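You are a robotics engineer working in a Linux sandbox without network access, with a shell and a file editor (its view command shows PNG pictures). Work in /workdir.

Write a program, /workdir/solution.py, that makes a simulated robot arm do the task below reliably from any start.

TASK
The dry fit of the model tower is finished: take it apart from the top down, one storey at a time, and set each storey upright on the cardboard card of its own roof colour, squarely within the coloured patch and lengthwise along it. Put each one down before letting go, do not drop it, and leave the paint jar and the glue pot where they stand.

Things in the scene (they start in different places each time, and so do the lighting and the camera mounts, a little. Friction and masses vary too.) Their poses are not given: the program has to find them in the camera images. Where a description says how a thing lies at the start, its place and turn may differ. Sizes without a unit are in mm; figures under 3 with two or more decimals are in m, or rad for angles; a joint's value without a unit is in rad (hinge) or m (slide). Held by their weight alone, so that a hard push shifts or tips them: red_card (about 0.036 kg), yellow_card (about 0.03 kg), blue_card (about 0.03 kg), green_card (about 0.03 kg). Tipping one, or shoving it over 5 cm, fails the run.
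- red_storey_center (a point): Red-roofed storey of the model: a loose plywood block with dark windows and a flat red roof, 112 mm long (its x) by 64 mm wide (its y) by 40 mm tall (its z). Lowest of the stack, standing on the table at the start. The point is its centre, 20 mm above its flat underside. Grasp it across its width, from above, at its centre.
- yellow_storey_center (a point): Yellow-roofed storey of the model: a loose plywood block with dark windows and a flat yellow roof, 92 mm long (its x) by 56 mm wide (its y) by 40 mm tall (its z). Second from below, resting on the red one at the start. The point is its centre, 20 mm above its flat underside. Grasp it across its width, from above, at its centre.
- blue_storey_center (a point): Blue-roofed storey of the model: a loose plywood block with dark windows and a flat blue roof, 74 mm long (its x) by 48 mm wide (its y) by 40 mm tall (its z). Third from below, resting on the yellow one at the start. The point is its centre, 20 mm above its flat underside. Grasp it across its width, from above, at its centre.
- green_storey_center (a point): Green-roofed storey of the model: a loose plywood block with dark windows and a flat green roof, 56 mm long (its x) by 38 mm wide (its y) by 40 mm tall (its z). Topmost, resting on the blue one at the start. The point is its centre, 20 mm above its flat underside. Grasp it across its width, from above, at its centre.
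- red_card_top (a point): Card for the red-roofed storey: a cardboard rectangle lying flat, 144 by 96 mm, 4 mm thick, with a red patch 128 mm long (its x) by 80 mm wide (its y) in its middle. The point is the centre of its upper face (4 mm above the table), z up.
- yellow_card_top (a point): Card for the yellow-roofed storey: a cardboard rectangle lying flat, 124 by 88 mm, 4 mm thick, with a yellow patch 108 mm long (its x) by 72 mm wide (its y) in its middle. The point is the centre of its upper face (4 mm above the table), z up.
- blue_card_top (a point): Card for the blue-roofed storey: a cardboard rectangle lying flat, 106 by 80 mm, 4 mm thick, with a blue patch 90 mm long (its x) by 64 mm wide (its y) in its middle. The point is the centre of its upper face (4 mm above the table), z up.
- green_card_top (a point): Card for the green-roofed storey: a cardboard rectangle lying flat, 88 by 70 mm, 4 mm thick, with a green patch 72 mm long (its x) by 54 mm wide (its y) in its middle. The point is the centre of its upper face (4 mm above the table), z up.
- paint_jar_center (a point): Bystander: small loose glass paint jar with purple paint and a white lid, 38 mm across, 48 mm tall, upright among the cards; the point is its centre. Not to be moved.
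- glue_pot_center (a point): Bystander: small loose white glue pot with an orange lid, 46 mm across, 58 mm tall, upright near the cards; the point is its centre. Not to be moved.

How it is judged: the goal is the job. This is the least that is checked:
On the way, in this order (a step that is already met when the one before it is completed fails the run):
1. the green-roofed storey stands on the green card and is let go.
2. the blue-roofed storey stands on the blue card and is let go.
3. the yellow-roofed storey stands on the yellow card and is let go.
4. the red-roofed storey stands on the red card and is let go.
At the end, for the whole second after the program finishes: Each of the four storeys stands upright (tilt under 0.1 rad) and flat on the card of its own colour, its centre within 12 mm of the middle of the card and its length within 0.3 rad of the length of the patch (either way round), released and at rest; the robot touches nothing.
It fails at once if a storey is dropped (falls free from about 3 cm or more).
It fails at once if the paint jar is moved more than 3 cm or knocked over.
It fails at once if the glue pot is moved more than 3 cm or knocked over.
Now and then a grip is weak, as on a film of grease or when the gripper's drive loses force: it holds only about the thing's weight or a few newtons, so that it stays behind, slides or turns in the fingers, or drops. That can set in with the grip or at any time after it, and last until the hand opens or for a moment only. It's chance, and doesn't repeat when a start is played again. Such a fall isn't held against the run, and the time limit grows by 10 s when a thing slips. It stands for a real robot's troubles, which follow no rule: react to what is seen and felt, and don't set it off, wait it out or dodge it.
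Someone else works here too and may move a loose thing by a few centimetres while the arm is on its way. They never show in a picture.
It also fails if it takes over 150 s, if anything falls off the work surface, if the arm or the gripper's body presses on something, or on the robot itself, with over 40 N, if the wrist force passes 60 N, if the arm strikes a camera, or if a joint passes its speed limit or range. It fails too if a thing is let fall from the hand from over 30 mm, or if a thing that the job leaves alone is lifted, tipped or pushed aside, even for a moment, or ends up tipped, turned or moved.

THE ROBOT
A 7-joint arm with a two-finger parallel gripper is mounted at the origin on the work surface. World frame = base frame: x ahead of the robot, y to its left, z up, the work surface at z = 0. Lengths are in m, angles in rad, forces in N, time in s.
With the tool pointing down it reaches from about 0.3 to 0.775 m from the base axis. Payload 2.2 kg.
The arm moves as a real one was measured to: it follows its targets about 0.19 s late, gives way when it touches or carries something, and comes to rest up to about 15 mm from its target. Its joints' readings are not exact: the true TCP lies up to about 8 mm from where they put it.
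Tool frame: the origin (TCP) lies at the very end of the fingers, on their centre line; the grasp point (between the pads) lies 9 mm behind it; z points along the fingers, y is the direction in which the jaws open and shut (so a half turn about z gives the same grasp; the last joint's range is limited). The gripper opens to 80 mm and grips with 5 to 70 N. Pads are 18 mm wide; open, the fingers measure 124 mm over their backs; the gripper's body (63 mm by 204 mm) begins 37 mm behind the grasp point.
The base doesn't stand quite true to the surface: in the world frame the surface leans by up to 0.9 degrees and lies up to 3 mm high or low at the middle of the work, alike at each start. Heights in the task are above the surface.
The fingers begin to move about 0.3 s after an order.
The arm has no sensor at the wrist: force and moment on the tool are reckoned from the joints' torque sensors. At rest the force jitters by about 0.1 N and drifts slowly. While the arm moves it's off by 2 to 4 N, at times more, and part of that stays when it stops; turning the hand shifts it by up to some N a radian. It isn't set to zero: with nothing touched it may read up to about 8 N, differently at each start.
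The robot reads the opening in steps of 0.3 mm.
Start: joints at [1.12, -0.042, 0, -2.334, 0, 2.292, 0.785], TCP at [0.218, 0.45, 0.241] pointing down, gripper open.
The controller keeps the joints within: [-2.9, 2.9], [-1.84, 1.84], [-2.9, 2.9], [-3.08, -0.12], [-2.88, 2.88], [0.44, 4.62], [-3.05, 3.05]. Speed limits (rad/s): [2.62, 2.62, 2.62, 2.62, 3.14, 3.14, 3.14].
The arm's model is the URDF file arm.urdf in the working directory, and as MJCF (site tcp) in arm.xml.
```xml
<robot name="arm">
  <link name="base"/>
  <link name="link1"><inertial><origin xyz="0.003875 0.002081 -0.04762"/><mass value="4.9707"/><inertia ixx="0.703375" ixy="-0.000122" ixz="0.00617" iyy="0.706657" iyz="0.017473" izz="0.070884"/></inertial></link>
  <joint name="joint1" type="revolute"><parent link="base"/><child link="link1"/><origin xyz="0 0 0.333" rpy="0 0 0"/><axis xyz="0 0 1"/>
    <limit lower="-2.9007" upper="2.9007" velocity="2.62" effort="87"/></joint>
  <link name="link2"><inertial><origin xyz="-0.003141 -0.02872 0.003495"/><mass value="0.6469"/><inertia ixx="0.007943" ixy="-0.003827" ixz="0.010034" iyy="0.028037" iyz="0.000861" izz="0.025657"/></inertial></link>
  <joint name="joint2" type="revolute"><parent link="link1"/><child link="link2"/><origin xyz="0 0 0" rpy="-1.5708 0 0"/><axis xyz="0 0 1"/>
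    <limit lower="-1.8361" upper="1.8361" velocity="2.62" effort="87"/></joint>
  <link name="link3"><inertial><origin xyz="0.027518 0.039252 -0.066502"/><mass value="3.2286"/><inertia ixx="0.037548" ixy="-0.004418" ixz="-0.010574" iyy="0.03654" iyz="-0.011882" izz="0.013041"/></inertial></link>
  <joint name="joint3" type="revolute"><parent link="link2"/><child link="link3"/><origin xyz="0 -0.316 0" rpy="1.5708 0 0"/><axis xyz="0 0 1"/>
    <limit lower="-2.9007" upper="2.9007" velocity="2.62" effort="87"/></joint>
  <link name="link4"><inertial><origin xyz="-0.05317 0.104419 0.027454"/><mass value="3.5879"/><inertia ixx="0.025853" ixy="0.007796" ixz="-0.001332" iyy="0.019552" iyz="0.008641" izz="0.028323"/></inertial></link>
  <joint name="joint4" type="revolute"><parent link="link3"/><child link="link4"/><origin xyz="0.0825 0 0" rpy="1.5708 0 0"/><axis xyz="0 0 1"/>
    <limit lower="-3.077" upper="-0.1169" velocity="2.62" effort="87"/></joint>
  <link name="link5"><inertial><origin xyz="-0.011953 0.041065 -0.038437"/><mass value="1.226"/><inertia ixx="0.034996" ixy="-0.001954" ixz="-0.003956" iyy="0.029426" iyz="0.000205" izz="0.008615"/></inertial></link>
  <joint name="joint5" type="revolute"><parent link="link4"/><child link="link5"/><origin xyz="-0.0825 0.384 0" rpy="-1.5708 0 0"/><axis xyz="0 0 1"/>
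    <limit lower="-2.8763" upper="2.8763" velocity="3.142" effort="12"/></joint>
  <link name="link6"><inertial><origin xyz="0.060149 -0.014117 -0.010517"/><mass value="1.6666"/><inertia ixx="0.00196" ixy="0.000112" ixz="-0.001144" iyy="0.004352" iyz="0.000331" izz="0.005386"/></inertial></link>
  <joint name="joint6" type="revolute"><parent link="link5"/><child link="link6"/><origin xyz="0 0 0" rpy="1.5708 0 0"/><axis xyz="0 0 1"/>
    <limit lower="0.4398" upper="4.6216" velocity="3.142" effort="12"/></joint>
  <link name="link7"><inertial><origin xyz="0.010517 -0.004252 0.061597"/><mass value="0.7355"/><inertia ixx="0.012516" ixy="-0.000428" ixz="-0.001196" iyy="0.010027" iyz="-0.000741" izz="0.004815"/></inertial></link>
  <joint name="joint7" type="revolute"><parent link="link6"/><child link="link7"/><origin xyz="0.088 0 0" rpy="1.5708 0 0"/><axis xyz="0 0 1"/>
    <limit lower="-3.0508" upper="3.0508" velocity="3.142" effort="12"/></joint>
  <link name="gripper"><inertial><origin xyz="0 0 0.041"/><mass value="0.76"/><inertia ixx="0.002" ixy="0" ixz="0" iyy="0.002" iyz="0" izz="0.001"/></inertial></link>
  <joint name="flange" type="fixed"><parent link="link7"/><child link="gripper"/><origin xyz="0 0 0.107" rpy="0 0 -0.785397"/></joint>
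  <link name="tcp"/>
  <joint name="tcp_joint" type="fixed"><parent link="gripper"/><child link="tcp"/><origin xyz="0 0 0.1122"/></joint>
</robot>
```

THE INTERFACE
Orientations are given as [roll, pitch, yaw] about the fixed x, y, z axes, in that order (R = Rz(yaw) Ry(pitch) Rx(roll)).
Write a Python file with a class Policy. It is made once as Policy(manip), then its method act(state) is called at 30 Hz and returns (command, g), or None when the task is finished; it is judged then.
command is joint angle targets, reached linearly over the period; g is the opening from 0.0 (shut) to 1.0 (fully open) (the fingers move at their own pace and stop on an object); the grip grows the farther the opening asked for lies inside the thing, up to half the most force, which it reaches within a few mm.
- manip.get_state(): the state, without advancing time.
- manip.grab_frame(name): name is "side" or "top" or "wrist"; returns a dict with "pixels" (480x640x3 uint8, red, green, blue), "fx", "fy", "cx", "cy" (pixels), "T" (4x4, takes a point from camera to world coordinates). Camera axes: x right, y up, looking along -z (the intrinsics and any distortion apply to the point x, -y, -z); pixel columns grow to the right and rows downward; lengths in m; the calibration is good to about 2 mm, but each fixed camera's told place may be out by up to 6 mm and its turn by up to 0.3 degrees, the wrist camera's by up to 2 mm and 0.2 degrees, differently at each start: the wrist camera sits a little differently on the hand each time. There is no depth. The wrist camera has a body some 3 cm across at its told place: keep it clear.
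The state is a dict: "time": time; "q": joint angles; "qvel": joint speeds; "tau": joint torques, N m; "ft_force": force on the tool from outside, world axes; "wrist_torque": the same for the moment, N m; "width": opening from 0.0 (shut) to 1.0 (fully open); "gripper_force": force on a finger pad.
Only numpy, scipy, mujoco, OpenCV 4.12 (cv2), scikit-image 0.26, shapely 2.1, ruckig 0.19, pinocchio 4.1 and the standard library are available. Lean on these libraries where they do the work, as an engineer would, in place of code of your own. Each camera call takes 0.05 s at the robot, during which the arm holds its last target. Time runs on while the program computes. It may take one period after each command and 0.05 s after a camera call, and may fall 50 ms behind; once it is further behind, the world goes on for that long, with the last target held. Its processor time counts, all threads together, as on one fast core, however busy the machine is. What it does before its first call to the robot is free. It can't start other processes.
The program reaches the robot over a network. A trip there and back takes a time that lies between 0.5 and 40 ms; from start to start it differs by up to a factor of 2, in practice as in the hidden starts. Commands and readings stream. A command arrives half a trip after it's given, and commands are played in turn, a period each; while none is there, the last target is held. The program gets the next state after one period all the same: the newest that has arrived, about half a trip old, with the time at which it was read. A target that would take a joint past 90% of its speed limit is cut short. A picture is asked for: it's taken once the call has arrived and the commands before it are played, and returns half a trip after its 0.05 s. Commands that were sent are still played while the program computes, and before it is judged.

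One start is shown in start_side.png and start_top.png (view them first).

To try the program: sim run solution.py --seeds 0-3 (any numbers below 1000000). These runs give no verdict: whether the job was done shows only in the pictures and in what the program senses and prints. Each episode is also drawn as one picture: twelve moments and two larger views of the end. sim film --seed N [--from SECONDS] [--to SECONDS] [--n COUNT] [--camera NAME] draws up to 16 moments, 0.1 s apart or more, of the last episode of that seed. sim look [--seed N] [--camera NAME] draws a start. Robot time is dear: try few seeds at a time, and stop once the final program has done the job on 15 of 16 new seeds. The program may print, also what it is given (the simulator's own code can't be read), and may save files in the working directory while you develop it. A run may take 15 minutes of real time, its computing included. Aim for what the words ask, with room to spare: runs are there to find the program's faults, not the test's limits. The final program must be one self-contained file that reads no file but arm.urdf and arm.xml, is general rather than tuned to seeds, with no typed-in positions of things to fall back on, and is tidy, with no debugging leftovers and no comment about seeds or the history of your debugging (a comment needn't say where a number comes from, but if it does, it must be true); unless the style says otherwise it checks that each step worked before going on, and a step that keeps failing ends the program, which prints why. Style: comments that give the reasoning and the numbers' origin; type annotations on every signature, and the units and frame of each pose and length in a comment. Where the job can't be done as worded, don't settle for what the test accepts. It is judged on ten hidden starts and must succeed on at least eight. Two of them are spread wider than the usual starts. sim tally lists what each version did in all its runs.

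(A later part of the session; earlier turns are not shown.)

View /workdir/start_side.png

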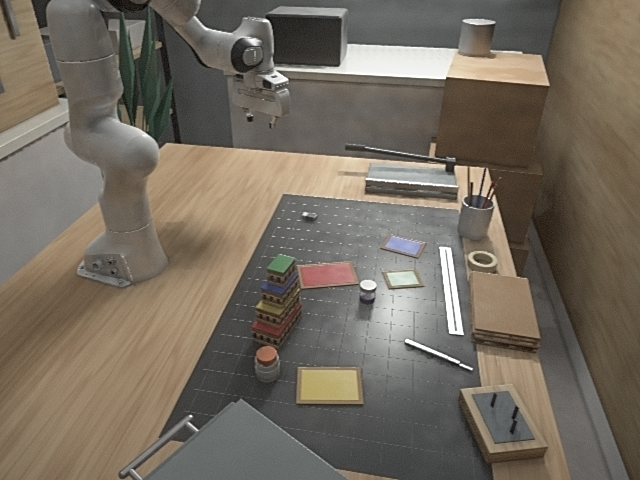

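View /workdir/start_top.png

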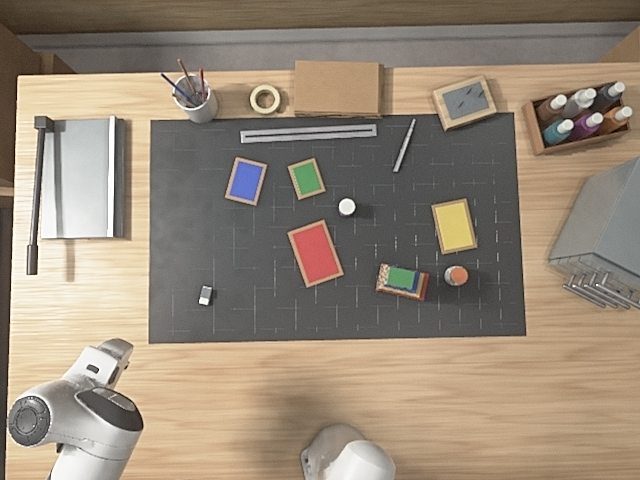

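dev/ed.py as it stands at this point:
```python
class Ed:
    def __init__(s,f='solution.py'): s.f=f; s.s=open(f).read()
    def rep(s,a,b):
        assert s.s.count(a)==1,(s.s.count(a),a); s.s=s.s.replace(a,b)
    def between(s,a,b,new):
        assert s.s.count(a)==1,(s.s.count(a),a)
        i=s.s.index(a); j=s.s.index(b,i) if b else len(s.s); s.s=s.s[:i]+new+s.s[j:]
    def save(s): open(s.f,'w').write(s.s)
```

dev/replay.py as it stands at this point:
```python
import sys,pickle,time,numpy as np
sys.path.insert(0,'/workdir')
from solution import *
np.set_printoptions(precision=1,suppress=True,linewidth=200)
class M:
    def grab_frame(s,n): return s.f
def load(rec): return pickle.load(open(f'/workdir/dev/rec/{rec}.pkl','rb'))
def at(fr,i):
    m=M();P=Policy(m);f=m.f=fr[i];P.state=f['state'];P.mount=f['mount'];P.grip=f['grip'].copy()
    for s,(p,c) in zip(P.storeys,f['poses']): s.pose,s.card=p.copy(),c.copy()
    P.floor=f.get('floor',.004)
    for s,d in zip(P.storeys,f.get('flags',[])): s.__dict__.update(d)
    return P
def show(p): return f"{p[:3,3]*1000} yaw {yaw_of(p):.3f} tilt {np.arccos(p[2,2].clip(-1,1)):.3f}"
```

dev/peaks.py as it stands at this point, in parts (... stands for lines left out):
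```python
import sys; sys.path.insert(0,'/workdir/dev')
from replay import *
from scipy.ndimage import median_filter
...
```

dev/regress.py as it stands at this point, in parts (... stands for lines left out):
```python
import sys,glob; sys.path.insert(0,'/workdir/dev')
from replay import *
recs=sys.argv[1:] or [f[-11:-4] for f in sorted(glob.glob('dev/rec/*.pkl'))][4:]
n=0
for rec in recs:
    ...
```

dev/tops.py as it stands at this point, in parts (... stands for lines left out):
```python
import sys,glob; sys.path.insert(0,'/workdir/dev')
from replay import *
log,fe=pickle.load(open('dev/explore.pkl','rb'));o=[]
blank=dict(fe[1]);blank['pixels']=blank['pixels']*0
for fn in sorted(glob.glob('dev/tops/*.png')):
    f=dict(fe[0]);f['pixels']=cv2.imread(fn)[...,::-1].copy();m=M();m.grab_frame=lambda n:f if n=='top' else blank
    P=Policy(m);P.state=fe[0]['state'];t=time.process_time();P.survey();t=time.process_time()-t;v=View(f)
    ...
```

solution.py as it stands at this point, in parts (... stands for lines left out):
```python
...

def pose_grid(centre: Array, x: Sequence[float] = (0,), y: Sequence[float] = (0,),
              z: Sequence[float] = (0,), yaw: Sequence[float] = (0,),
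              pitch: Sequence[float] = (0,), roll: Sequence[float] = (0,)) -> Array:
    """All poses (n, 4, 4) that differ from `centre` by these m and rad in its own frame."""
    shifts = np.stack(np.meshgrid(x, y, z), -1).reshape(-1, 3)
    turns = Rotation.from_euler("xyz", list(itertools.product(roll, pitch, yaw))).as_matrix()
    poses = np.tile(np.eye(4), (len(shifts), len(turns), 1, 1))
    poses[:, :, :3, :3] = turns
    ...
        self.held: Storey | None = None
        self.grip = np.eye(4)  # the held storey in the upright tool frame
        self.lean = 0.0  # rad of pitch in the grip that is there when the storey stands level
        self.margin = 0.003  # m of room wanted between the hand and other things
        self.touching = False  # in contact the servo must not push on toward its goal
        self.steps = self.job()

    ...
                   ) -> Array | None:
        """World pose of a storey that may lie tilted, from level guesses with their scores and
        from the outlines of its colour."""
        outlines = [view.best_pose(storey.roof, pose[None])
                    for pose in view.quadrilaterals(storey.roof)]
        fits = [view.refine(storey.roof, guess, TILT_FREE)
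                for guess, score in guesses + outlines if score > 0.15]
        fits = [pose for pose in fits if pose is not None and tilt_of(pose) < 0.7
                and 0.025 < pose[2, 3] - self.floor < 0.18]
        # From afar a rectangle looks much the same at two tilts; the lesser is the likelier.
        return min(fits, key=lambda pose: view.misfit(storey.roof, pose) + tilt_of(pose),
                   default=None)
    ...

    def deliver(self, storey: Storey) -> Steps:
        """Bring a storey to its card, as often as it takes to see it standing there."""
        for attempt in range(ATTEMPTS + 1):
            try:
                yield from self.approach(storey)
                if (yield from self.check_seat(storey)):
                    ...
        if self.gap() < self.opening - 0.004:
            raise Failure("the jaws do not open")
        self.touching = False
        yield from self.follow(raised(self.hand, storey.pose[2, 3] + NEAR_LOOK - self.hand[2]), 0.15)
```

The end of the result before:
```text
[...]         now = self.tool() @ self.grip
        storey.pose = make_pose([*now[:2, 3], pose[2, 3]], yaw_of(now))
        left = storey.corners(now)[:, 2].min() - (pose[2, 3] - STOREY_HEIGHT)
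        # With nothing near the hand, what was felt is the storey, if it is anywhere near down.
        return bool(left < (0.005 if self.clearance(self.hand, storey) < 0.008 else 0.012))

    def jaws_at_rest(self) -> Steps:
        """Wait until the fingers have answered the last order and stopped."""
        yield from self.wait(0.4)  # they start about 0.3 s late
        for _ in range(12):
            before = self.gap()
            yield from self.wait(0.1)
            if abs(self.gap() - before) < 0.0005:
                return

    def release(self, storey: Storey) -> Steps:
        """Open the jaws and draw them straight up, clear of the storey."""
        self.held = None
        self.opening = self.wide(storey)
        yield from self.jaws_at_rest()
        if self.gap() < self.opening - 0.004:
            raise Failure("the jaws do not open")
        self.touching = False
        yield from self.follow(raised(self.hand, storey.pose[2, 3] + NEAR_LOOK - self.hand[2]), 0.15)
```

```bash
cd /workdir; python - <<'EOF'
import sys; sys.path.insert(0,'dev')
from ed import Ed
e=Ed()
e.rep('''pitch: Sequence[float] = (0,), roll: Sequence[float] = (0,)) -> Array:''','''pitch: Sequence[float] = (0,)) -> Array:''')
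e.rep('''Rotation.from_euler("xyz", list(itertools.product(roll, pitch, yaw)))''','''Rotation.from_euler("yz", list(itertools.product(pitch, yaw)))''')
e.between('        outlines = [view.best_pose','        # From afar','''        def plausible(pose: Array | None) -> bool:  # roof up, and between table and tower top
            return (pose is not None and tilt_of(pose) < 0.7
                    and 0.02 < pose[2, 3] - self.floor < 0.18)

        outlines = [view.best_pose(storey.roof, pose[None])
                    for pose in filter(plausible, view.quadrilaterals(storey.roof))]
        fits = filter(plausible, (view.refine(storey.roof, guess, TILT_FREE)
                                  for guess, score in guesses + outlines if score > 0.15))
''')
e.rep('''        self.margin = 0.003  # m of room wanted between the hand and other things
''','''        self.margin = LEAST_ROOM  # m wanted round the hand; it grows if the hand meets something
''')
e.rep('''        for attempt in range(ATTEMPTS + 1):
''','''        self.margin = LEAST_ROOM
        for attempt in range(ATTEMPTS + 1):
''')
e.rep('''SQUEEZE =''','''LEAST_ROOM = 0.003  # m between the hand, taken as full boxes, and other things
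SQUEEZE =''')
e.rep('''        yield from self.follow(raised(self.hand, storey.pose[2, 3] + NEAR_LOOK - self.hand[2]), 0.15)''','''        yield from self.follow(np.r_[self.hand[:2], storey.pose[2, 3] + NEAR_LOOK, self.hand[3:]],
                               0.15)''')
e.save()
EOF
cat > dev/fuzz.py <<'EOF'
import sys,glob; sys.path.insert(0,'/workdir/dev')
from replay import *
rng=np.random.default_rng(0);n=ok=0
for r in [f[-11:-4] for f in sorted(glob.glob('dev/rec/*.pkl'))][4:]:
    log,fr=load(r)
    for i in range(3,len(fr),2):
        for k in range(4):
            P=at(fr,i);s=P.storeys[k];v,_=P.look();P.hide_fingers(v);v.discount(s.patch,s.card)
            p=P.fit_fallen(v,s,[]);n+=1
            if p is not None:
                ok+=1;true=fr[min(i+1,len(fr)-1)]['poses'][k][0]
                if fr[i]['held']!=s.colour and np.linalg.norm(p[:2,3]-true[:2,3])>.025: print(r,i,s.colour,show(p),'vs',show(true),'card',s.card[:2,3]*1000)
print(n,ok)
EOF
python dev/fuzz.py
cat > dev/stats2.py <<'EOF'
import sys,glob; sys.path.insert(0,'/workdir/dev')
from replay import *
log,fe=pickle.load(open('dev/explore.pkl','rb'));o=[]
blank=dict(fe[1]);blank['pixels']=blank['pixels']*0
for fn in sorted(glob.glob('dev/tops/*.png')):
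    f=dict(fe[0]);f['pixels']=cv2.imread(fn)[...,::-1].copy();m=M();m.grab_frame=lambda n:f if n=='top' else blank
    P=Policy(m);P.state=fe[0]['state'];P.survey();v=View(f);P.see_ledges(v,P.storeys[0])
    def room(s,p):
        b=P.wide(s)/2+.022;fing=Prism.around(transform(p,box_corners([-.01,-b,0],[.01,b,.04])))
        return min(fing.outline.distance(shapely.Point(x.place))-x.radius for x in P.bystanders)*1000
    o.append((int(fn[-7:-4]),round(room(P.storeys[3],P.storeys[3].pose)),*[round(room(s,s.card)) for s in P.storeys]))
print(sorted(o,key=lambda x:x[1])[:6]);print(sorted(o,key=lambda x:min(x[2:]))[:6])
EOF
python dev/stats2.py
```

```bash
cd /workdir; sed -n 318,640p solution.py
```

```bash
cd /workdir; sed -n 640,985p solution.py
```

```text
2187174 3 blue [ 480.  -314.7   69.1] yaw 0.262 tilt 0.136 vs [ 417.1 -220.9  124.5] yaw 1.928 tilt 0.000 card [ 496.3 -345.8]
2187192 3 green [498.6  76.8  82.2] yaw -0.276 tilt 0.101 vs [495.7 238.9 163. ] yaw 1.668 tilt 0.000 card [501.3  11.3]
2189166 3 blue [461.6 -61.5  66.2] yaw 0.051 tilt 0.191 vs [428.1  51.1 123.8] yaw 0.684 tilt 0.000 card [453.5 -94.2]
2198700 9 yellow [630.9  21.5 137.7] yaw 1.510 tilt 0.633 vs [495.1 245.1  82.9] yaw 1.656 tilt 0.000 card [668.5 -68.9]
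2206783 3 red [637.7  18.5  74.7] yaw 0.043 tilt 0.127 vs [524.9 -20.1  46.8] yaw 1.960 tilt 0.000 card [673.2   7.7]
2208136 11 green [ 591.9 -164.5  126. ] yaw -1.779 tilt 0.353 vs [ 585.5 -220.9   51.1] yaw -0.278 tilt 0.000 card [ 585.5 -219.9]
2208136 17 green [ 589.4 -165.3  123.2] yaw -1.777 tilt 0.314 vs [ 585.5 -220.9   51.1] yaw -0.278 tilt 0.000 card [ 585.5 -219.9]
2209502 3 yellow [509.9  26.6 155.6] yaw -1.362 tilt 0.067 vs [489.7 172.6  83.5] yaw 0.185 tilt 0.000 card [441.5 -75.7]
888 176
   0.1 s  the glue pot was not seen; the hand keeps above its height
[(242, -1, 165, 280, 14, 142), (136, 3, 113, 77, 45, 178), (232, 3, 100, 36, 237, 115), (165, 6, 21, 182, 303, 132), (244, 6, 247, 155, 77, 137), (105, 8, 85, 239, 137, 92)]
[(171, 162, 309, 66, 12, 128), (154, 172, 148, 329, 13, 84), (211, 60, 134, 220, 13, 250), (215, 154, 93, 71, 181, 13), (175, 75, 192, 14, 88, 345), (242, -1, 165, 280, 14, 142)]
```

```text
        profile = cv2.remap(tint, lines, None, cv2.INTER_LINEAR, borderMode=cv2.BORDER_REPLICATE)
        colours = cv2.remap(self.rgb, lines, None, cv2.INTER_LINEAR)
        # The tint tells which edge is meant; the sharper full colour tells just where it is.
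        drop = np.nan_to_num(profile[:, :-8] - profile[:, 8:])
        peak = drop.argmax(1) + 4
        near = np.abs(np.arange(1, len(offsets) - 1) - peak[:, None]) <= 4
        weight = (np.linalg.norm(colours[:, 2:] - colours[:, :-2], axis=2) * near) ** 3 + 1e-6
        offset = weight @ offsets[1:-1] / weight.sum(1)
        middle = len(offsets) // 2
        in_view = np.isfinite(profile[:, middle - 4:middle + 5]).all(1)
        level = np.nan_to_num(profile[np.arange(len(peak)), peak - 4])
        found = in_view & (drop.max(1) > np.maximum(0.35 * level, 0.7 * FAINT_TINT))
        return pixels + offset[:, None] * normals, normals, in_view, found

    def discount(self, patch: Face, pose: Array) -> None:
        """Allow for a patch at this world pose behind a roof of the same colour: its edges must
        not pass for the roof's, and the roof's cannot be seen against it."""
        pixels, _, _, found = self.edges(self.tint(patch.colour), patch, pose, 0.002)
        radius = round(0.0035 / self.pixel_size(pose))
        for u, v in np.rint(pixels[found]).astype(int).tolist():
            cv2.circle(self.hidden, (u, v), radius, 1, -1)
        self.backdrop |= self.silhouette(transform(pose, patch.rim + 0.002 * patch.normals))

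    def refine(self, face: Face, guess: Array, slack: Sequence[float]) -> Array | None:
        """Fit a rectangle's pose to its edges; None unless they bear it out. `slack` is how far
        x, y, z (m), yaw, pitch and roll (rad) in the frame of `guess` may plausibly be off."""
        tint = self.tint(face.colour)

        def pose_at(change: Array) -> Array:
            step = change * slack
            return guess @ make_pose(step[:3], *step[3:])

        def misses(change: Array) -> Array:  # pixels
            rim = self.project(transform(pose_at(change), face.rim))
            return ((rim - pixels) * normals).sum(1)

        change = np.zeros(6)
        for reach in (0.005, 0.003, 0.002):
            pixels, normals, in_view, found = self.edges(tint, face, pose_at(change), reach)
            if found.sum() < 10:
                return None
            change = least_squares(lambda c: np.r_[misses(c)[found], c], change, loss="soft_l1",
                                   f_scale=0.5, max_nfev=10, ftol=1e-3).x
        agree = found & (np.abs(misses(change)) < 2)
        excused = cv2.remap(self.backdrop, pixels.astype(np.float32)[None], None, 0)[0] > 0
        at_end = face.normals[:, 0] != 0
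        # An end fixes x and a side fixes y; and nearly all edges that should show must show,
        # or a rectangle of the wrong size would fit into a corner.
        if (min(agree[at_end].sum(), agree[~at_end].sum()) < 4
                or agree.sum() < 0.75 * (agree | in_view & ~excused).sum()):
            return None
        return pose_at(change)

    def misfit(self, face: Face, pose: Array) -> float:
        """Mean distance (pixels) from the rim of a face at a world pose to the edges found."""
        pixels, _, _, found = self.edges(self.tint(face.colour), face, pose, 0.002)
        misses = np.linalg.norm(pixels - self.project(transform(pose, face.rim)), axis=1)
        return float(np.minimum(misses[found], 2).sum() / max(found.sum(), 1))

    def locate(self, face: Face, poses: Array, slack: Sequence[float]) -> Array | None:
        """World pose of a rectangle: the best of the candidates, fitted to its edges."""
        guess, score = self.best_pose(face, poses)
        return self.refine(face, guess, slack) if score > 0.1 else None

    def search(self, face: Face, height: float, yaws: Sequence[float]) -> tuple[Array, float]:
        """Best world pose and score of a level face at z = `height`, anywhere in reach."""
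        rows, columns = np.nonzero(self.tint(face.colour) > CLEAR_TINT)
        points = self.on_plane(np.c_[columns, rows], height)
        cells = np.unique(np.rint(points[:, :2] / 0.003) @ [1, 1j]) * 0.003  # x + iy
        # The arm reaches from 0.3 to 0.775 m; this leaves out the clutter beyond.
        cells = cells[(np.abs(np.abs(cells) - 0.54) < 0.28) & (cells.real > 0.1)]
        if not len(cells):
            return np.eye(4), 0.0
        poses = np.tile(pose_grid(make_pose([0, 0, height]), yaw=yaws), (len(cells), 1, 1, 1))
        poses[:, :, 0, 3], poses[:, :, 1, 3] = cells.real[:, None], cells.imag[:, None]
        return self.best_pose(face, poses.reshape(-1, 4, 4))

    def quadrilaterals(self, face: Face) -> list[Array]:
        """World poses, at any height and tilt, that would give a rectangle the outline of one
        of the four-cornered blobs of its colour."""
        x, y, _ = face.rim.max(0)
        model = np.array([[x, y, 0], [-x, y, 0], [-x, -y, 0], [x, -y, 0]])
        blobs = (self.tint(face.colour) > CLEAR_TINT).astype(np.uint8)
        poses = []
        for contour in cv2.findContours(blobs, cv2.RETR_EXTERNAL, cv2.CHAIN_APPROX_SIMPLE)[0]:
            hull = cv2.convexHull(contour)
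            if cv2.contourArea(contour) < 300 or len(hull) < 4:
                continue
            corners = cv2.approxPolyN(hull.astype(np.float32), 4).reshape(-1, 2).astype(float)
            if cv2.contourArea(corners.astype(np.float32), oriented=True) > 0:
                corners = corners[::-1]  # anticlockwise as seen from above, like the model
            for first in (0, 1):  # either pair of edges may be the ends
                _, turns, shifts, _ = cv2.solvePnPGeneric(
                    model, np.roll(corners, first, 0), self.lens, None, flags=cv2.SOLVEPNP_IPPE)
                for turn, shift in zip(turns, shifts):
                    pose = make_pose(shift.ravel())
                    pose[:3, :3] = cv2.Rodrigues(turn)[0]
                    poses.append(self.pose @ UPRIGHT @ pose)
        return [pose for pose in poses if np.isfinite(pose).all()]


ANY_YAW = np.arange(0, np.pi, 0.07)  # rad; a step moves the longest rim's end by 2 mm at worst
# Slack for View.refine: x, y, z (m), yaw, pitch, roll (rad).
HEIGHT_KNOWN = (0.01, 0.01, 0.0003, 0.1, 0.001, 0.001)
HEIGHT_FREE = (0.01, 0.01, 0.005, 0.1, 0.001, 0.001)
TILT_FREE = (0.01, 0.01, 0.01, 0.1, 0.05, 0.05)
# A storey can slide and swing between the pads; in the other ways it keeps the slight skew
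# with which it was gripped, as friction locks that in.
FRESH_GRIP = (0.005, 0.001, 0.005, 0.005, 0.02, 0.01)
IN_JAWS = (0.005, 0.0003, 0.005, 0.004, 0.03, 0.005)


# ------------------------------------------------------------------------------------- scene

class Storey:
    """A storey with its card, and what is known of where they are."""

    def __init__(self, colour: str, length: float, width: float) -> None:
        self.colour = colour
        self.length, self.width = length, width  # m along its frame's x, and y where the jaws shut
        self.pose = np.eye(4)  # world
        self.card = np.eye(4)  # world
        self.in_tower = True  # not yet taken off it
        self.lost = False  # it fell from the jaws and has not been found yet
        self.fallen = False  # it lies as it fell, perhaps tilted

    @property
    def roof(self) -> Face:
        """The coloured roof, in the storey's frame."""
        return Face.rectangle(self.colour, self.length, self.width)

    @property
    def patch(self) -> Face:
        """The coloured patch, in the card's frame."""
        return Face.rectangle(self.colour, self.length + 2 * PATCH_MARGIN,
                              self.width + 2 * PATCH_MARGIN)

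    def set_crosswise(self, crosswise: bool) -> None:
        """Lay the frames of storey and card so that the jaws span the length, or the width."""
        if crosswise != (self.length < self.width):
            quarter = make_pose([0, 0, 0], np.pi / 2)
            self.length, self.width = self.width, self.length
            self.pose, self.card = self.pose @ quarter, self.card @ quarter

    def corners(self, pose: Array, margin: float = 0.0) -> Array:
        """The block's corners (8, 3; m, world) at `pose`, grown by `margin` (m)."""
        high = np.array([self.length / 2, self.width / 2, 0]) + margin
        return transform(pose, box_corners(-high - [0, 0, STOREY_HEIGHT], high))

    def seat(self) -> Array:
        """World pose of the storey when it stands in the middle of its card."""
        return self.card @ make_pose([0, 0, STOREY_HEIGHT])

    def seating_error(self) -> tuple[float, float]:
        """Distance (m) and turn (rad) between the storey and its seat."""
        return (float(np.linalg.norm(self.pose[:2, 3] - self.card[:2, 3])),
                abs(half_turn_wrap(yaw_of(self.pose) - yaw_of(self.card))))

    def seated(self) -> bool:
        """Whether it stands squarely within its patch."""
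        offset, turn = self.seating_error()
        reach = np.abs(transform(np.linalg.inv(self.card), self.corners(self.pose)))[:, :2].max(0)
        overhang = (reach - np.array([self.length, self.width]) / 2).max()
        rise = abs(self.pose[2, 3] - self.seat()[2, 3])
        return bool(offset < SEATED_OFFSET and turn < SEATED_TURN and overhang < PATCH_MARGIN
                    and rise < STOREY_HEIGHT / 2)


@dataclass
class Bystander:
    """An upright pot that is to be left alone."""
    name: str
    lid: Face
    radius: float  # m
    height: float  # m
    place: Array = field(default_factory=lambda: np.zeros(2))  # x and y (m, world)


# --------------------------------------------------------------------------------------- arm

class Arm:
    """Kinematics, and a servo that makes the soft arm come to rest where it is asked to.

    The arm acts like a spring to its targets, in the joints and at the tool, against dry
    friction. The numbers were fitted to logged motion. Offsetting the targets by most of the
    friction leaves little error and, unlike plain feedback, is stable despite the delay.
    """
    JOINT_STIFFNESS = np.array([57, 43, 72, 36, 50, 36, 14.0])  # N m / rad
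    TOOL_STIFFNESS = np.array([385, 385, 385, 22, 22, 22.0])  # N / m and N m / rad
    FRICTION = np.array([1.1, 1.5, 1.0, 0.85, 1.1, 1.05, 0.43])  # N m
    SAG = np.array([0, 1.7, 0, -1.15, 0, -0.28, 0])  # N m of load that the arm does not balance

    def __init__(self) -> None:
        self.model = mujoco.MjModel.from_xml_path("arm.xml")
        self.data = mujoco.MjData(self.model)
        self.goal = np.zeros(7)  # joints, rad
        self.trim = np.zeros(7)  # N m, built up at rest against what friction is left
        self.still = 0.0  # s for which the goal has not changed

    def forward(self, q: Array) -> tuple[Array, Array]:
        """World pose of the upright tool frame, and the TCP's Jacobian, for joints q (rad)."""
        self.data.qpos[:] = q
        mujoco.mj_kinematics(self.model, self.data)
        mujoco.mj_comPos(self.model, self.data)
        pose, jacobian = np.eye(4), np.zeros((6, 7))
        pose[:3, :3] = self.data.site_xmat[0].reshape(3, 3)
        pose[:3, 3] = self.data.site_xpos[0]
        mujoco.mj_jacSite(self.model, self.data, jacobian[:3], jacobian[3:], 0)
        return pose @ UPRIGHT, jacobian

    def aim(self, pose: Array) -> None:
        """Set the goal to the nearby joints that give this world pose, with joint 3 near zero."""
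        q = self.goal.copy()
        for _ in range(4):
            now, jacobian = self.forward(q)
            turn = Rotation.from_matrix(pose[:3, :3] @ now[:3, :3].T).as_rotvec()
            rows = np.vstack([jacobian, 0.05 * np.eye(7)[2]])
            error = np.r_[pose[:3, 3] - now[:3, 3], turn, -0.05 * q[2]]
            q += np.linalg.solve(rows.T @ rows + 1e-4 * np.eye(7), rows.T @ error)
        low, high = self.model.jnt_range.T
        self.goal = np.clip(q, low + 0.08, high - 0.08)
        self.still = 0.0

    def command(self, state: dict[str, Any], trimming: bool) -> Array:
        """Joint targets (rad) for this period."""
        q, speed = np.asarray(state["q"]), np.asarray(state["qvel"])
        error = self.goal - q - 0.1 * speed  # as it will be when the command takes effect
        self.still += PERIOD
        if trimming and self.still > 0.27:  # once the arm has had time to catch up
            push = np.clip(error / 0.003, -1, 1) * (np.abs(speed) < 0.01)
            self.trim = np.clip(self.trim + 1.2 * PERIOD * self.FRICTION * push,
                                -1.5 * self.FRICTION, 1.5 * self.FRICTION)
        elif self.still <= 0.27:
            self.trim *= 0.9
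        jacobian = self.forward(q)[1]
        stiffness = np.diag(self.JOINT_STIFFNESS) + jacobian.T * self.TOOL_STIFFNESS @ jacobian
        torque = 0.9 * self.FRICTION * np.clip(error / 0.0015, -1, 1) + self.trim - self.SAG
        return self.goal + np.linalg.solve(stiffness, torque)


def last_joint(position: Array, yaw: float) -> float:
    """Angle (rad) of joint 7 with the tool pointing down at a position (m, world) and yaw."""
    return float(np.pi / 4 + np.arctan2(position[1], position[0]) - yaw)


def usable_yaws(pose: Array) -> list[float]:
    """The hand's yaws (rad) that lie along a thing at `pose` and leave joint 7 some room."""
    yaws = half_turn_wrap(yaw_of(pose)) + np.pi * np.array([-1, 0, 1])
    return [float(yaw) for yaw in yaws if abs(last_joint(pose[:3, 3], yaw)) < 2.7]


def timed(length: float, speed: float, acceleration: float) -> list[float]:
    """Distances (m) covered after each period of a smooth move from rest to rest."""
    if length < 1e-5:
        return [length]
    request = ruckig.InputParameter(1)
    request.current_position, request.target_position = [0.0], [length]
    request.max_velocity, request.max_acceleration = [speed], [acceleration]
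    trajectory = ruckig.Trajectory(1)
    for rise in (6.0, 5.83, 6.31):  # 1/s; ruckig can fail when a move lies just between two cases
        request.max_jerk = [rise * acceleration]
        with contextlib.suppress(ruckig.RuckigError):
            ruckig.Ruckig(1).calculate(request, trajectory)
            break
    else:
        raise Failure("no trajectory was found for a move")
    times = np.arange(PERIOD, trajectory.duration + PERIOD, PERIOD)
    return [trajectory.at_time(min(time, trajectory.duration))[0][0] for time in times]


def route(start: Array, end: Array, radius: float, obstacles: list[Prism]) -> Array:
    """A smooth way (n, 2; m, world) between two points that stays in reach and, where it can,
    keeps a load of this `radius` (m) from passing over things that it might fall on."""
    t = np.linspace(0, 1, 60)[:, None]
    chord = end - start
    aside = np.array([-chord[1], chord[0]])
    bends = np.array(list(itertools.product(span(0.75, 0.15), repeat=2)))[:, :, None, None]
    bulge = 3 * t * (1 - t) * ((1 - t) * bends[:, 0] + t * bends[:, 1])  # cubic Bezier curves
    ways = start + t * chord + bulge * aside
    rate = np.ones(ways.shape[:2])  # cost per metre
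    points = shapely.points(ways)
    for obstacle in obstacles:
        rate += 4 * np.clip(1 - (shapely.distance(obstacle.outline, points) - radius) / 0.03, 0, 2)
    # Clutter stands around the work: go no farther out than 0.68 m, or sideways than 0.3 m,
    # unless an end of the way lies there.
    reach, side = np.linalg.norm(ways, axis=2), np.abs(ways[..., 1])
    ends = np.array([0, -1])
    rate += 500 * np.maximum(reach - max(0.68, reach[0, ends].max()), 0)
    rate += 500 * np.maximum(min(0.36, reach[0, ends].min()) - reach, 0)
    rate += 500 * np.maximum(side - max(0.3, side[0, ends].max()), 0)
    cost = (rate[:, 1:] * np.linalg.norm(np.diff(ways, axis=1), axis=2)).sum(1)
    return ways[cost.argmin()]


# ------------------------------------------------------------------------------------ policy

class Policy:
    """The job is written as a generator that yields once per control period."""

    def __init__(self, manip: Any) -> None:
        self.manip = manip
        self.arm = Arm()
        self.storeys = [Storey("green", 0.056, 0.038), Storey("blue", 0.074, 0.048),
                        Storey("yellow", 0.092, 0.056), Storey("red", 0.112, 0.064)]
        self.bystanders = [Bystander("paint jar", Face.disc("white", 0.019), 0.019, 0.048),
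                           Bystander("glue pot", Face.disc("orange", 0.022), 0.023, 0.058)]
        self.floor = 0.0  # z of the table (m, world) where it was last measured
        self.state: dict[str, Any] = {}
        self.hand = np.zeros(5)  # where the hand is asked to be
        self.opening = FULL_OPENING  # m asked for
        self.mount = np.eye(4)  # the wrist camera in the upright tool frame
        self.held: Storey | None = None
        self.grip = np.eye(4)  # the held storey in the upright tool frame
        self.lean = 0.0  # rad of pitch in the grip that is there when the storey stands level
        self.margin = LEAST_ROOM  # m wanted round the hand; it grows if the hand meets something
        self.touching = False  # in contact the servo must not push on toward its goal
        self.steps = self.job()

    def act(self, state: dict[str, Any]) -> tuple[Array, float] | None:
        """Joint targets (rad) and opening (0 to 1) for this period; None when finished."""
        self.state = state
        try:
            next(self.steps)
```

```text
            next(self.steps)
        except StopIteration:
            return None
        except Failure as failure:
            self.report(f"stopped: {failure}")
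            return None
        return self.arm.command(state, not self.touching), self.opening / FULL_OPENING

    def report(self, text: str) -> None:
        """Print a line with the time."""
        print(f"{self.state['time']:6.1f} s  {text}")

    # -- sensing

    def tool(self) -> Array:
        """World pose of the upright tool frame as the joints read now."""
        return self.arm.forward(self.state["q"])[0]

    def gap(self) -> float:
        """The jaws' opening (m) as it reads now."""
        return self.state["width"] * FULL_OPENING

    def look(self) -> tuple[View, Array]:
        """A wrist picture, and the world pose of the upright tool frame when it was taken."""
        view = View(self.manip.grab_frame("wrist"))
        return view, view.pose @ np.linalg.inv(self.mount)

    def hide_fingers(self, view: View, lowest: float = -0.002) -> None:
        """Mask the fingers in a wrist picture, from `lowest` (m above the TCP) upward."""
        tool = view.pose @ np.linalg.inv(self.mount)
        inner = self.gap() / 2 - 0.002
        tip = box_corners([-0.012, inner, lowest], [0.012, inner + 0.018, 0.03])
        root = box_corners([-0.014, inner, 0.03], [0.014, inner + 0.03, BODY_RISE])
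        for side in (1, -1):
            view.hide(transform(tool, np.vstack([tip, root]) * [1, side, 1]))

    def survey(self) -> None:
        """Find the cards, the tower and the bystanders in the top picture."""
        view = View(self.manip.grab_frame("top"))
        for storey in self.storeys:
            storey.card = self.find_anywhere(view, storey.patch, CARD_THICKNESS, "card")
        # The top roof, nearer the camera, looks almost as large as the patch of its colour.
        # If the side camera sees that colour at the tower's height there, it was the roof.
        top, height = self.storeys[0], len(self.storeys) * STOREY_HEIGHT
        spot = view.on_plane(view.project(transform(top.card, top.patch.rim)), height)
        side = View(self.manip.grab_frame("side"))
        if (side.tint(top.colour)[side.silhouette(spot) > 0] > FAINT_TINT).sum() > 40:
            masked = view.copy()
            masked.hide(transform(top.card, 1.15 * top.patch.rim))
            top.card = self.find_anywhere(masked, top.patch, CARD_THICKNESS, "card")
        view.hide(transform(top.card, 1.15 * top.patch.rim))
        self.update(top, self.find_anywhere(view, top.roof, height, "roof"))
        for pot in list(self.bystanders):
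            lid, score = view.search(pot.lid, pot.height, [0])
            pot.place = lid[:2, 3]
            if score < 0.4:
                self.report(f"the {pot.name} was not seen; the hand keeps above its height")
                self.bystanders = [other for other in self.bystanders if other is not pot]

    def find_anywhere(self, view: View, face: Face, height: float, name: str) -> Array:
        """World pose of a level rectangle at z = `height` (m) that has to be in the picture."""
        guess, score = view.search(face, height, ANY_YAW)
        if score < 0.3:
            raise Failure(f"the {face.colour} {name} is not to be seen")
        pose = view.refine(face, guess, HEIGHT_KNOWN)
        return guess if pose is None else pose

    def register(self, shift: Array) -> None:
        """Move what only the top camera has seen by the shift (x, y; m) that the wrist camera
        finds for the tower, unless that is more than the two can disagree by."""
        if np.linalg.norm(shift) < 0.018:
            for storey in self.storeys:
                storey.card[:2, 3] += shift
            for pot in self.bystanders:
                pot.place = pot.place + shift

    def under(self, storey: Storey) -> list[Storey]:
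        """The storeys on which this one rests, from the top down."""
        return self.storeys[self.storeys.index(storey) + 1:] if storey.in_tower else []

    def update(self, storey: Storey, pose: Array) -> None:
        """Note the world pose of a standing storey, and the heights that follow from it."""
        storey.pose = pose if storey.fallen else levelled(pose)
        if not storey.in_tower:
            return
        self.floor = pose[2, 3] - STOREY_HEIGHT * (len(self.under(storey)) + 1)
        above = storey.pose
        for lower in self.under(storey):
            if np.linalg.norm(lower.pose[:2, 3] - above[:2, 3]) > 0.02:  # it cannot be that far
                along = yaw_of(storey.pose) + np.pi / 2 * (storey.length < storey.width)
                lower.pose = make_pose(above[:3, 3], along)
            lower.pose[2, 3] = above[2, 3] - STOREY_HEIGHT
            above = lower.pose

    def fit_fallen(self, view: View, storey: Storey, guesses: list[tuple[Array, float]]
                   ) -> Array | None:
        """World pose of a storey that may lie tilted, from level guesses with their scores and
        from the outlines of its colour."""
        def plausible(pose: Array | None) -> bool:  # roof up, and between table and tower top
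            return (pose is not None and tilt_of(pose) < 0.7
                    and 0.02 < pose[2, 3] - self.floor < 0.18)

        outlines = [view.best_pose(storey.roof, pose[None])
                    for pose in filter(plausible, view.quadrilaterals(storey.roof))]
        fits = filter(plausible, (view.refine(storey.roof, guess, TILT_FREE)
                                  for guess, score in guesses + outlines if score > 0.15))
        # From afar a rectangle looks much the same at two tilts; the lesser is the likelier.
        return min(fits, key=lambda pose: view.misfit(storey.roof, pose) + tilt_of(pose),
                   default=None)

    def see_roof(self, storey: Storey, reach: float, depth: float) -> bool:
        """Measure a standing storey within `reach` sideways and `depth` in height (m) of where
        it was, and what stands under and around it."""
        view, _ = self.look()
        self.hide_fingers(view)
        masked = view.copy()
        masked.discount(storey.patch, storey.card)
        steps = span(reach, 0.003)
        poses = pose_grid(levelled(storey.pose), steps, steps, span(depth, 0.007),
                          span(min(0.56, 12 * reach), 0.07))
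        if storey.fallen:
            pose = self.fit_fallen(masked, storey, [masked.best_pose(storey.roof, poses)])
        else:
            pose = masked.locate(storey.roof, poses, HEIGHT_FREE)
        if pose is None:
            return False
        self.update(storey, pose)
        self.see_ledges(view, storey)
        self.see_bystanders(view)
        return True

    def see_ledges(self, view: View, storey: Storey) -> None:
        """Place the storeys under this one by how much of their roofs shows. They are set back
        from each other, which matters for the room beside the tower."""
        view = view.copy()
        above = storey
        for lower in self.under(storey):
            view.hide(above.corners(above.pose, 0.001))
            votes = np.nan_to_num(np.sign(view.tint(lower.colour) - CLEAR_TINT))
            middle = make_pose([*above.pose[:2, 3], lower.pose[2, 3]], yaw_of(lower.pose))
            overlap = (lower.length - max(above.length, above.width)) / 2
            lower.pose = max(
                (middle @ make_pose([shift, 0, 0]) for shift in np.linspace(-overlap, overlap, 9)),
                key=lambda pose: votes[view.silhouette(transform(pose, lower.roof.rim)) > 0].sum())
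            above = lower

    def see_bystanders(self, view: View) -> None:
        """Notice a bystander that has been moved, if its lid shows clearly in a wrist picture.
        Seen aslant it is placed only to about a centimetre, so less than that is ignored."""
        for pot in self.bystanders:
            guess = make_pose([*pot.place, self.floor + pot.height])
            steps = span(0.04, 0.002)
            lid, score = view.best_pose(pot.lid, pose_grid(guess, steps, steps))
            if score > 0.7 and np.linalg.norm(lid[:2, 3] - pot.place) > 0.012:
                pot.place = lid[:2, 3]

    def see_card(self, view: View, storey: Storey, standing: Array, reach: float,
                 slack: Sequence[float]) -> bool:
        """Measure a card within `reach` (m) of where it was, past its storey at pose `standing`."""
        view = view.copy()
        view.hide(storey.corners(standing, 0.0015))
        self.hide_fingers(view)
        steps = span(reach, 0.003)
        turns = span(min(0.56, 12 * reach), 0.07)
        card = view.locate(storey.patch, pose_grid(storey.card, steps, steps, yaw=turns), slack)
        if card is not None:
            storey.card = levelled(card)
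        return card is not None

    def see_grip(self, view: View, tool: Array, storey: Storey,
                 slack: Sequence[float] = IN_JAWS) -> bool:
        """Measure how the storey lies in the jaws, where it may have slid or turned."""
        view = view.copy()
        self.hide_fingers(view, self.grip[2, 3])
        view.discount(storey.patch, storey.card)
        middle = tool @ make_pose([0, self.grip[1, 3], 0.014])
        anywhere = pose_grid(middle, x=span(0.02, 0.002), z=span(0.02, 0.002),
                             pitch=span(0.7, 0.05))
        for guesses in ((tool @ self.grip)[None], anywhere):
            pose = view.locate(storey.roof, guesses, slack)
            # The jaws centre what they hold, so a fit far to one side is a false one.
            if pose is not None and abs((np.linalg.inv(tool) @ pose)[1, 3]) < 0.004:
                self.grip = np.linalg.inv(tool) @ pose
                return True
        return False

    def see_load_and_card(self, storey: Storey, reach: float, slack: Sequence[float]) -> bool:
        """Measure the held storey and its card in one picture; True if the card was found."""
        view, tool = self.look()
        # Each is needed to mask the other, so the card is measured before and after.
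        self.see_card(view, storey, tool @ self.grip, reach, slack)
        self.see_grip(view, tool, storey)
        found = self.see_card(view, storey, tool @ self.grip, reach, slack)
        self.hide_fingers(view)
        view.hide(storey.corners(tool @ self.grip))
        self.see_bystanders(view)
        return found

    def obstacles(self, storey: Storey) -> list[Prism]:
        """Everything standing on the table but this storey."""
        blocks = [Prism.around(other.corners(other.pose))
                  for other in self.storeys if other is not storey]
        return blocks + [Prism(shapely.Point(pot.place).buffer(pot.radius, 4), self.floor,
                               self.floor + pot.height) for pot in self.bystanders]

    def clearance(self, hand: Array, storey: Storey) -> float:
        """Least room (m) between other things and the hand, with jaws open around this storey."""
        x, y = np.array(BODY_SIZE) / 2
        backs = self.wide(storey) / 2 + FINGER_THICKNESS
        eye = self.mount[:3, 3]
        parts = [box_corners([-x, -y, BODY_RISE], [x, y, 0.15]),
                 box_corners([-0.01, -backs, 0], [0.01, backs, BODY_RISE]),
                 box_corners(eye - CAMERA_RADIUS, eye + CAMERA_RADIUS)]
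        pose = hand_pose(hand)
        return min(Prism.around(transform(pose, part)).gap(obstacle)
                   for part in parts for obstacle in self.obstacles(storey))

    @staticmethod
    def wide(storey: Storey) -> float:
        """The opening (m) with which to go around a storey."""
        return storey.width + JAW_PLAY

    # -- moving

    def tick(self) -> Steps:
        """Let one period pass, and notice if the load has gone."""
        yield
        if self.held and self.gap() < self.held.width - 0.005:
            storey, self.held = self.held, None
            storey.in_tower, storey.lost, storey.fallen = False, True, True
            place = (self.tool() @ self.grip)[:2, 3]
            storey.pose = make_pose([*place, self.floor + STOREY_HEIGHT], self.hand[3])
            raise Setback("it slipped out of the jaws")

    def wait(self, duration: float) -> Steps:
        """Hold still for `duration` (s)."""
        for _ in range(round(duration / PERIOD)):
            yield from self.tick()

    def aim(self, hand: Array) -> None:
        """Ask for the hand to be here."""
        self.hand = np.array(hand)
        self.arm.aim(hand_pose(hand))

    def halt(self) -> None:
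        """Ask for the hand to stay where it has got to, bearing lightly on what it has met."""
        self.aim(raised(np.r_[self.tool()[:3, 3], self.hand[3:]], -0.001))

    def follow(self, hands: Array, speed: float, acceleration: float = 0.9,
               stop: Callable[[], bool] | None = None) -> Steps:
        """Move through hands (n, 5) at `speed` (m/s); returns True if `stop` ended it early."""
        hands = np.vstack([self.hand, hands])
        steps = np.diff(hands, axis=0) * [1, 1, 1, 0.25, 0.3]  # m that a rad counts for
        along = np.r_[0, np.cumsum(np.linalg.norm(steps, axis=1))]
        for distance in timed(along[-1], speed, acceleration):
            self.aim(np.array([np.interp(distance, along, column) for column in hands.T]))
            yield from self.tick()
            if stop and stop():
                return True
        return False

    def settle(self, tolerance: float = 0.002, stop: Callable[[], bool] | None = None) -> Steps:
        """Wait until the hand rests within `tolerance` (m); returns True if `stop` ended it."""
        for count in range(45):
            yield from self.tick()
            if stop and stop():
                return True
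            error = np.linalg.norm(self.tool()[:3, 3] - self.hand[:3])
            if count >= 5 and error < tolerance and np.abs(self.state["qvel"]).max() < 0.025:
                break
        return False

    def move(self, hand: Array, speed: float = 0.2, tolerance: float = 0.003) -> Steps:
        """Go straight to `hand` and come to rest there."""
        yield from self.follow(hand, speed)
        yield from self.settle(tolerance)

    def pushed_up(self, force: float) -> Callable[[], bool]:
        """A test for whether the upward force on the tool has grown by `force` (N) since now."""
        before = self.state["ft_force"][2]
        return lambda: self.state["ft_force"][2] - before > force

    def descend(self, hand: Array, speed: float) -> Steps:
        """Go straight down to `hand`; returns False, having stopped, if something is in the way."""
        bump = self.pushed_up(BUMP_FORCE)
        if (yield from self.follow(hand, speed, 0.5, bump)) or (yield from self.settle(stop=bump)):
            self.halt()
            return False
        return True

    def travel(self, end: Array, storey: Storey) -> Steps:
        """Go to hand `end` by a safe way, with or without this storey in the jaws."""
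        obstacles = self.obstacles(storey)
        if self.held:
            radius = np.hypot(storey.length, storey.width) / 2
            hang = self.tool()[2, 3] - storey.corners(self.tool() @ self.grip)[:, 2].min()
            way = route(self.hand[:2], end[:2], radius, obstacles)
        else:
            radius, hang = 0.07, 0.01
            obstacles.append(Prism.around(storey.corners(storey.pose)))
            way = route(self.hand[:2], end[:2], radius, [])
        # Stay high enough for what is near the way, with 35 mm to the side for the arm's lag.
        lowest = np.full(len(way), self.floor + CARRY_HEIGHT + hang)
        for obstacle in obstacles:
            distance = shapely.distance(obstacle.outline, shapely.points(way)) - 0.035
            for extent, below in ((radius, hang), (np.hypot(*BODY_SIZE) / 2, -BODY_RISE)):
                near = distance < extent
                lowest[near] = np.maximum(lowest[near], obstacle.top + OVERPASS + below)
        hands = np.linspace(self.hand, end, len(way))
        hands[:, :2] = way
        heights = lowest if self.held else np.maximum(lowest, hands[:, 2])
        pace = max(np.linalg.norm(np.diff(way, axis=0), axis=1).mean(), 0.001)  # m per point
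        index = np.arange(len(way))
        heights = (heights - 0.6 * pace * np.abs(index[:, None] - index)).max(1)  # gentle ramps
        hands[:, 2] = gaussian_filter1d(heights, 0.015 / pace, mode="nearest")
        if hands[0, 2] > self.hand[2] + 0.004:
            yield from self.follow(hands[0], 0.2)
        else:
            hands[:, 2] += (self.hand[2] - hands[0, 2]) * np.linspace(1, 0, len(way))
        hands[:, 2] += max(end[2] - hands[-1, 2], 0) * np.linspace(0, 1, len(way))
        yield from self.follow(hands, 0.3 if self.held else 0.45, 0.6 if self.held else 0.9)
        yield from self.move(end, tolerance=0.005)

    # -- the job

    def job(self) -> Steps:
        """Deliver the storeys from the top down, then make sure that all are still in place."""
        tool = self.tool()
        self.arm.goal = np.array(self.state["q"])
        self.hand = np.r_[tool[:3, 3], yaw_of(tool), 0.0]
        self.mount = np.linalg.inv(tool) @ self.manip.grab_frame("wrist")["T"]
        self.survey()
        for storey in self.storeys:
            yield from self.deliver(storey)
        for storey in reversed(self.storeys[:-1]):
            if self.state["time"] < LAST_CHECK:
                yield from self.deliver(storey)
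        yield from self.move(raised(self.hand, 0.05))
        self.report("all four storeys stand on their cards")

    def deliver(self, storey: Storey) -> Steps:
        """Bring a storey to its card, as often as it takes to see it standing there."""
        self.margin = LEAST_ROOM
        for attempt in range(ATTEMPTS + 1):
            try:
                yield from self.approach(storey)
```

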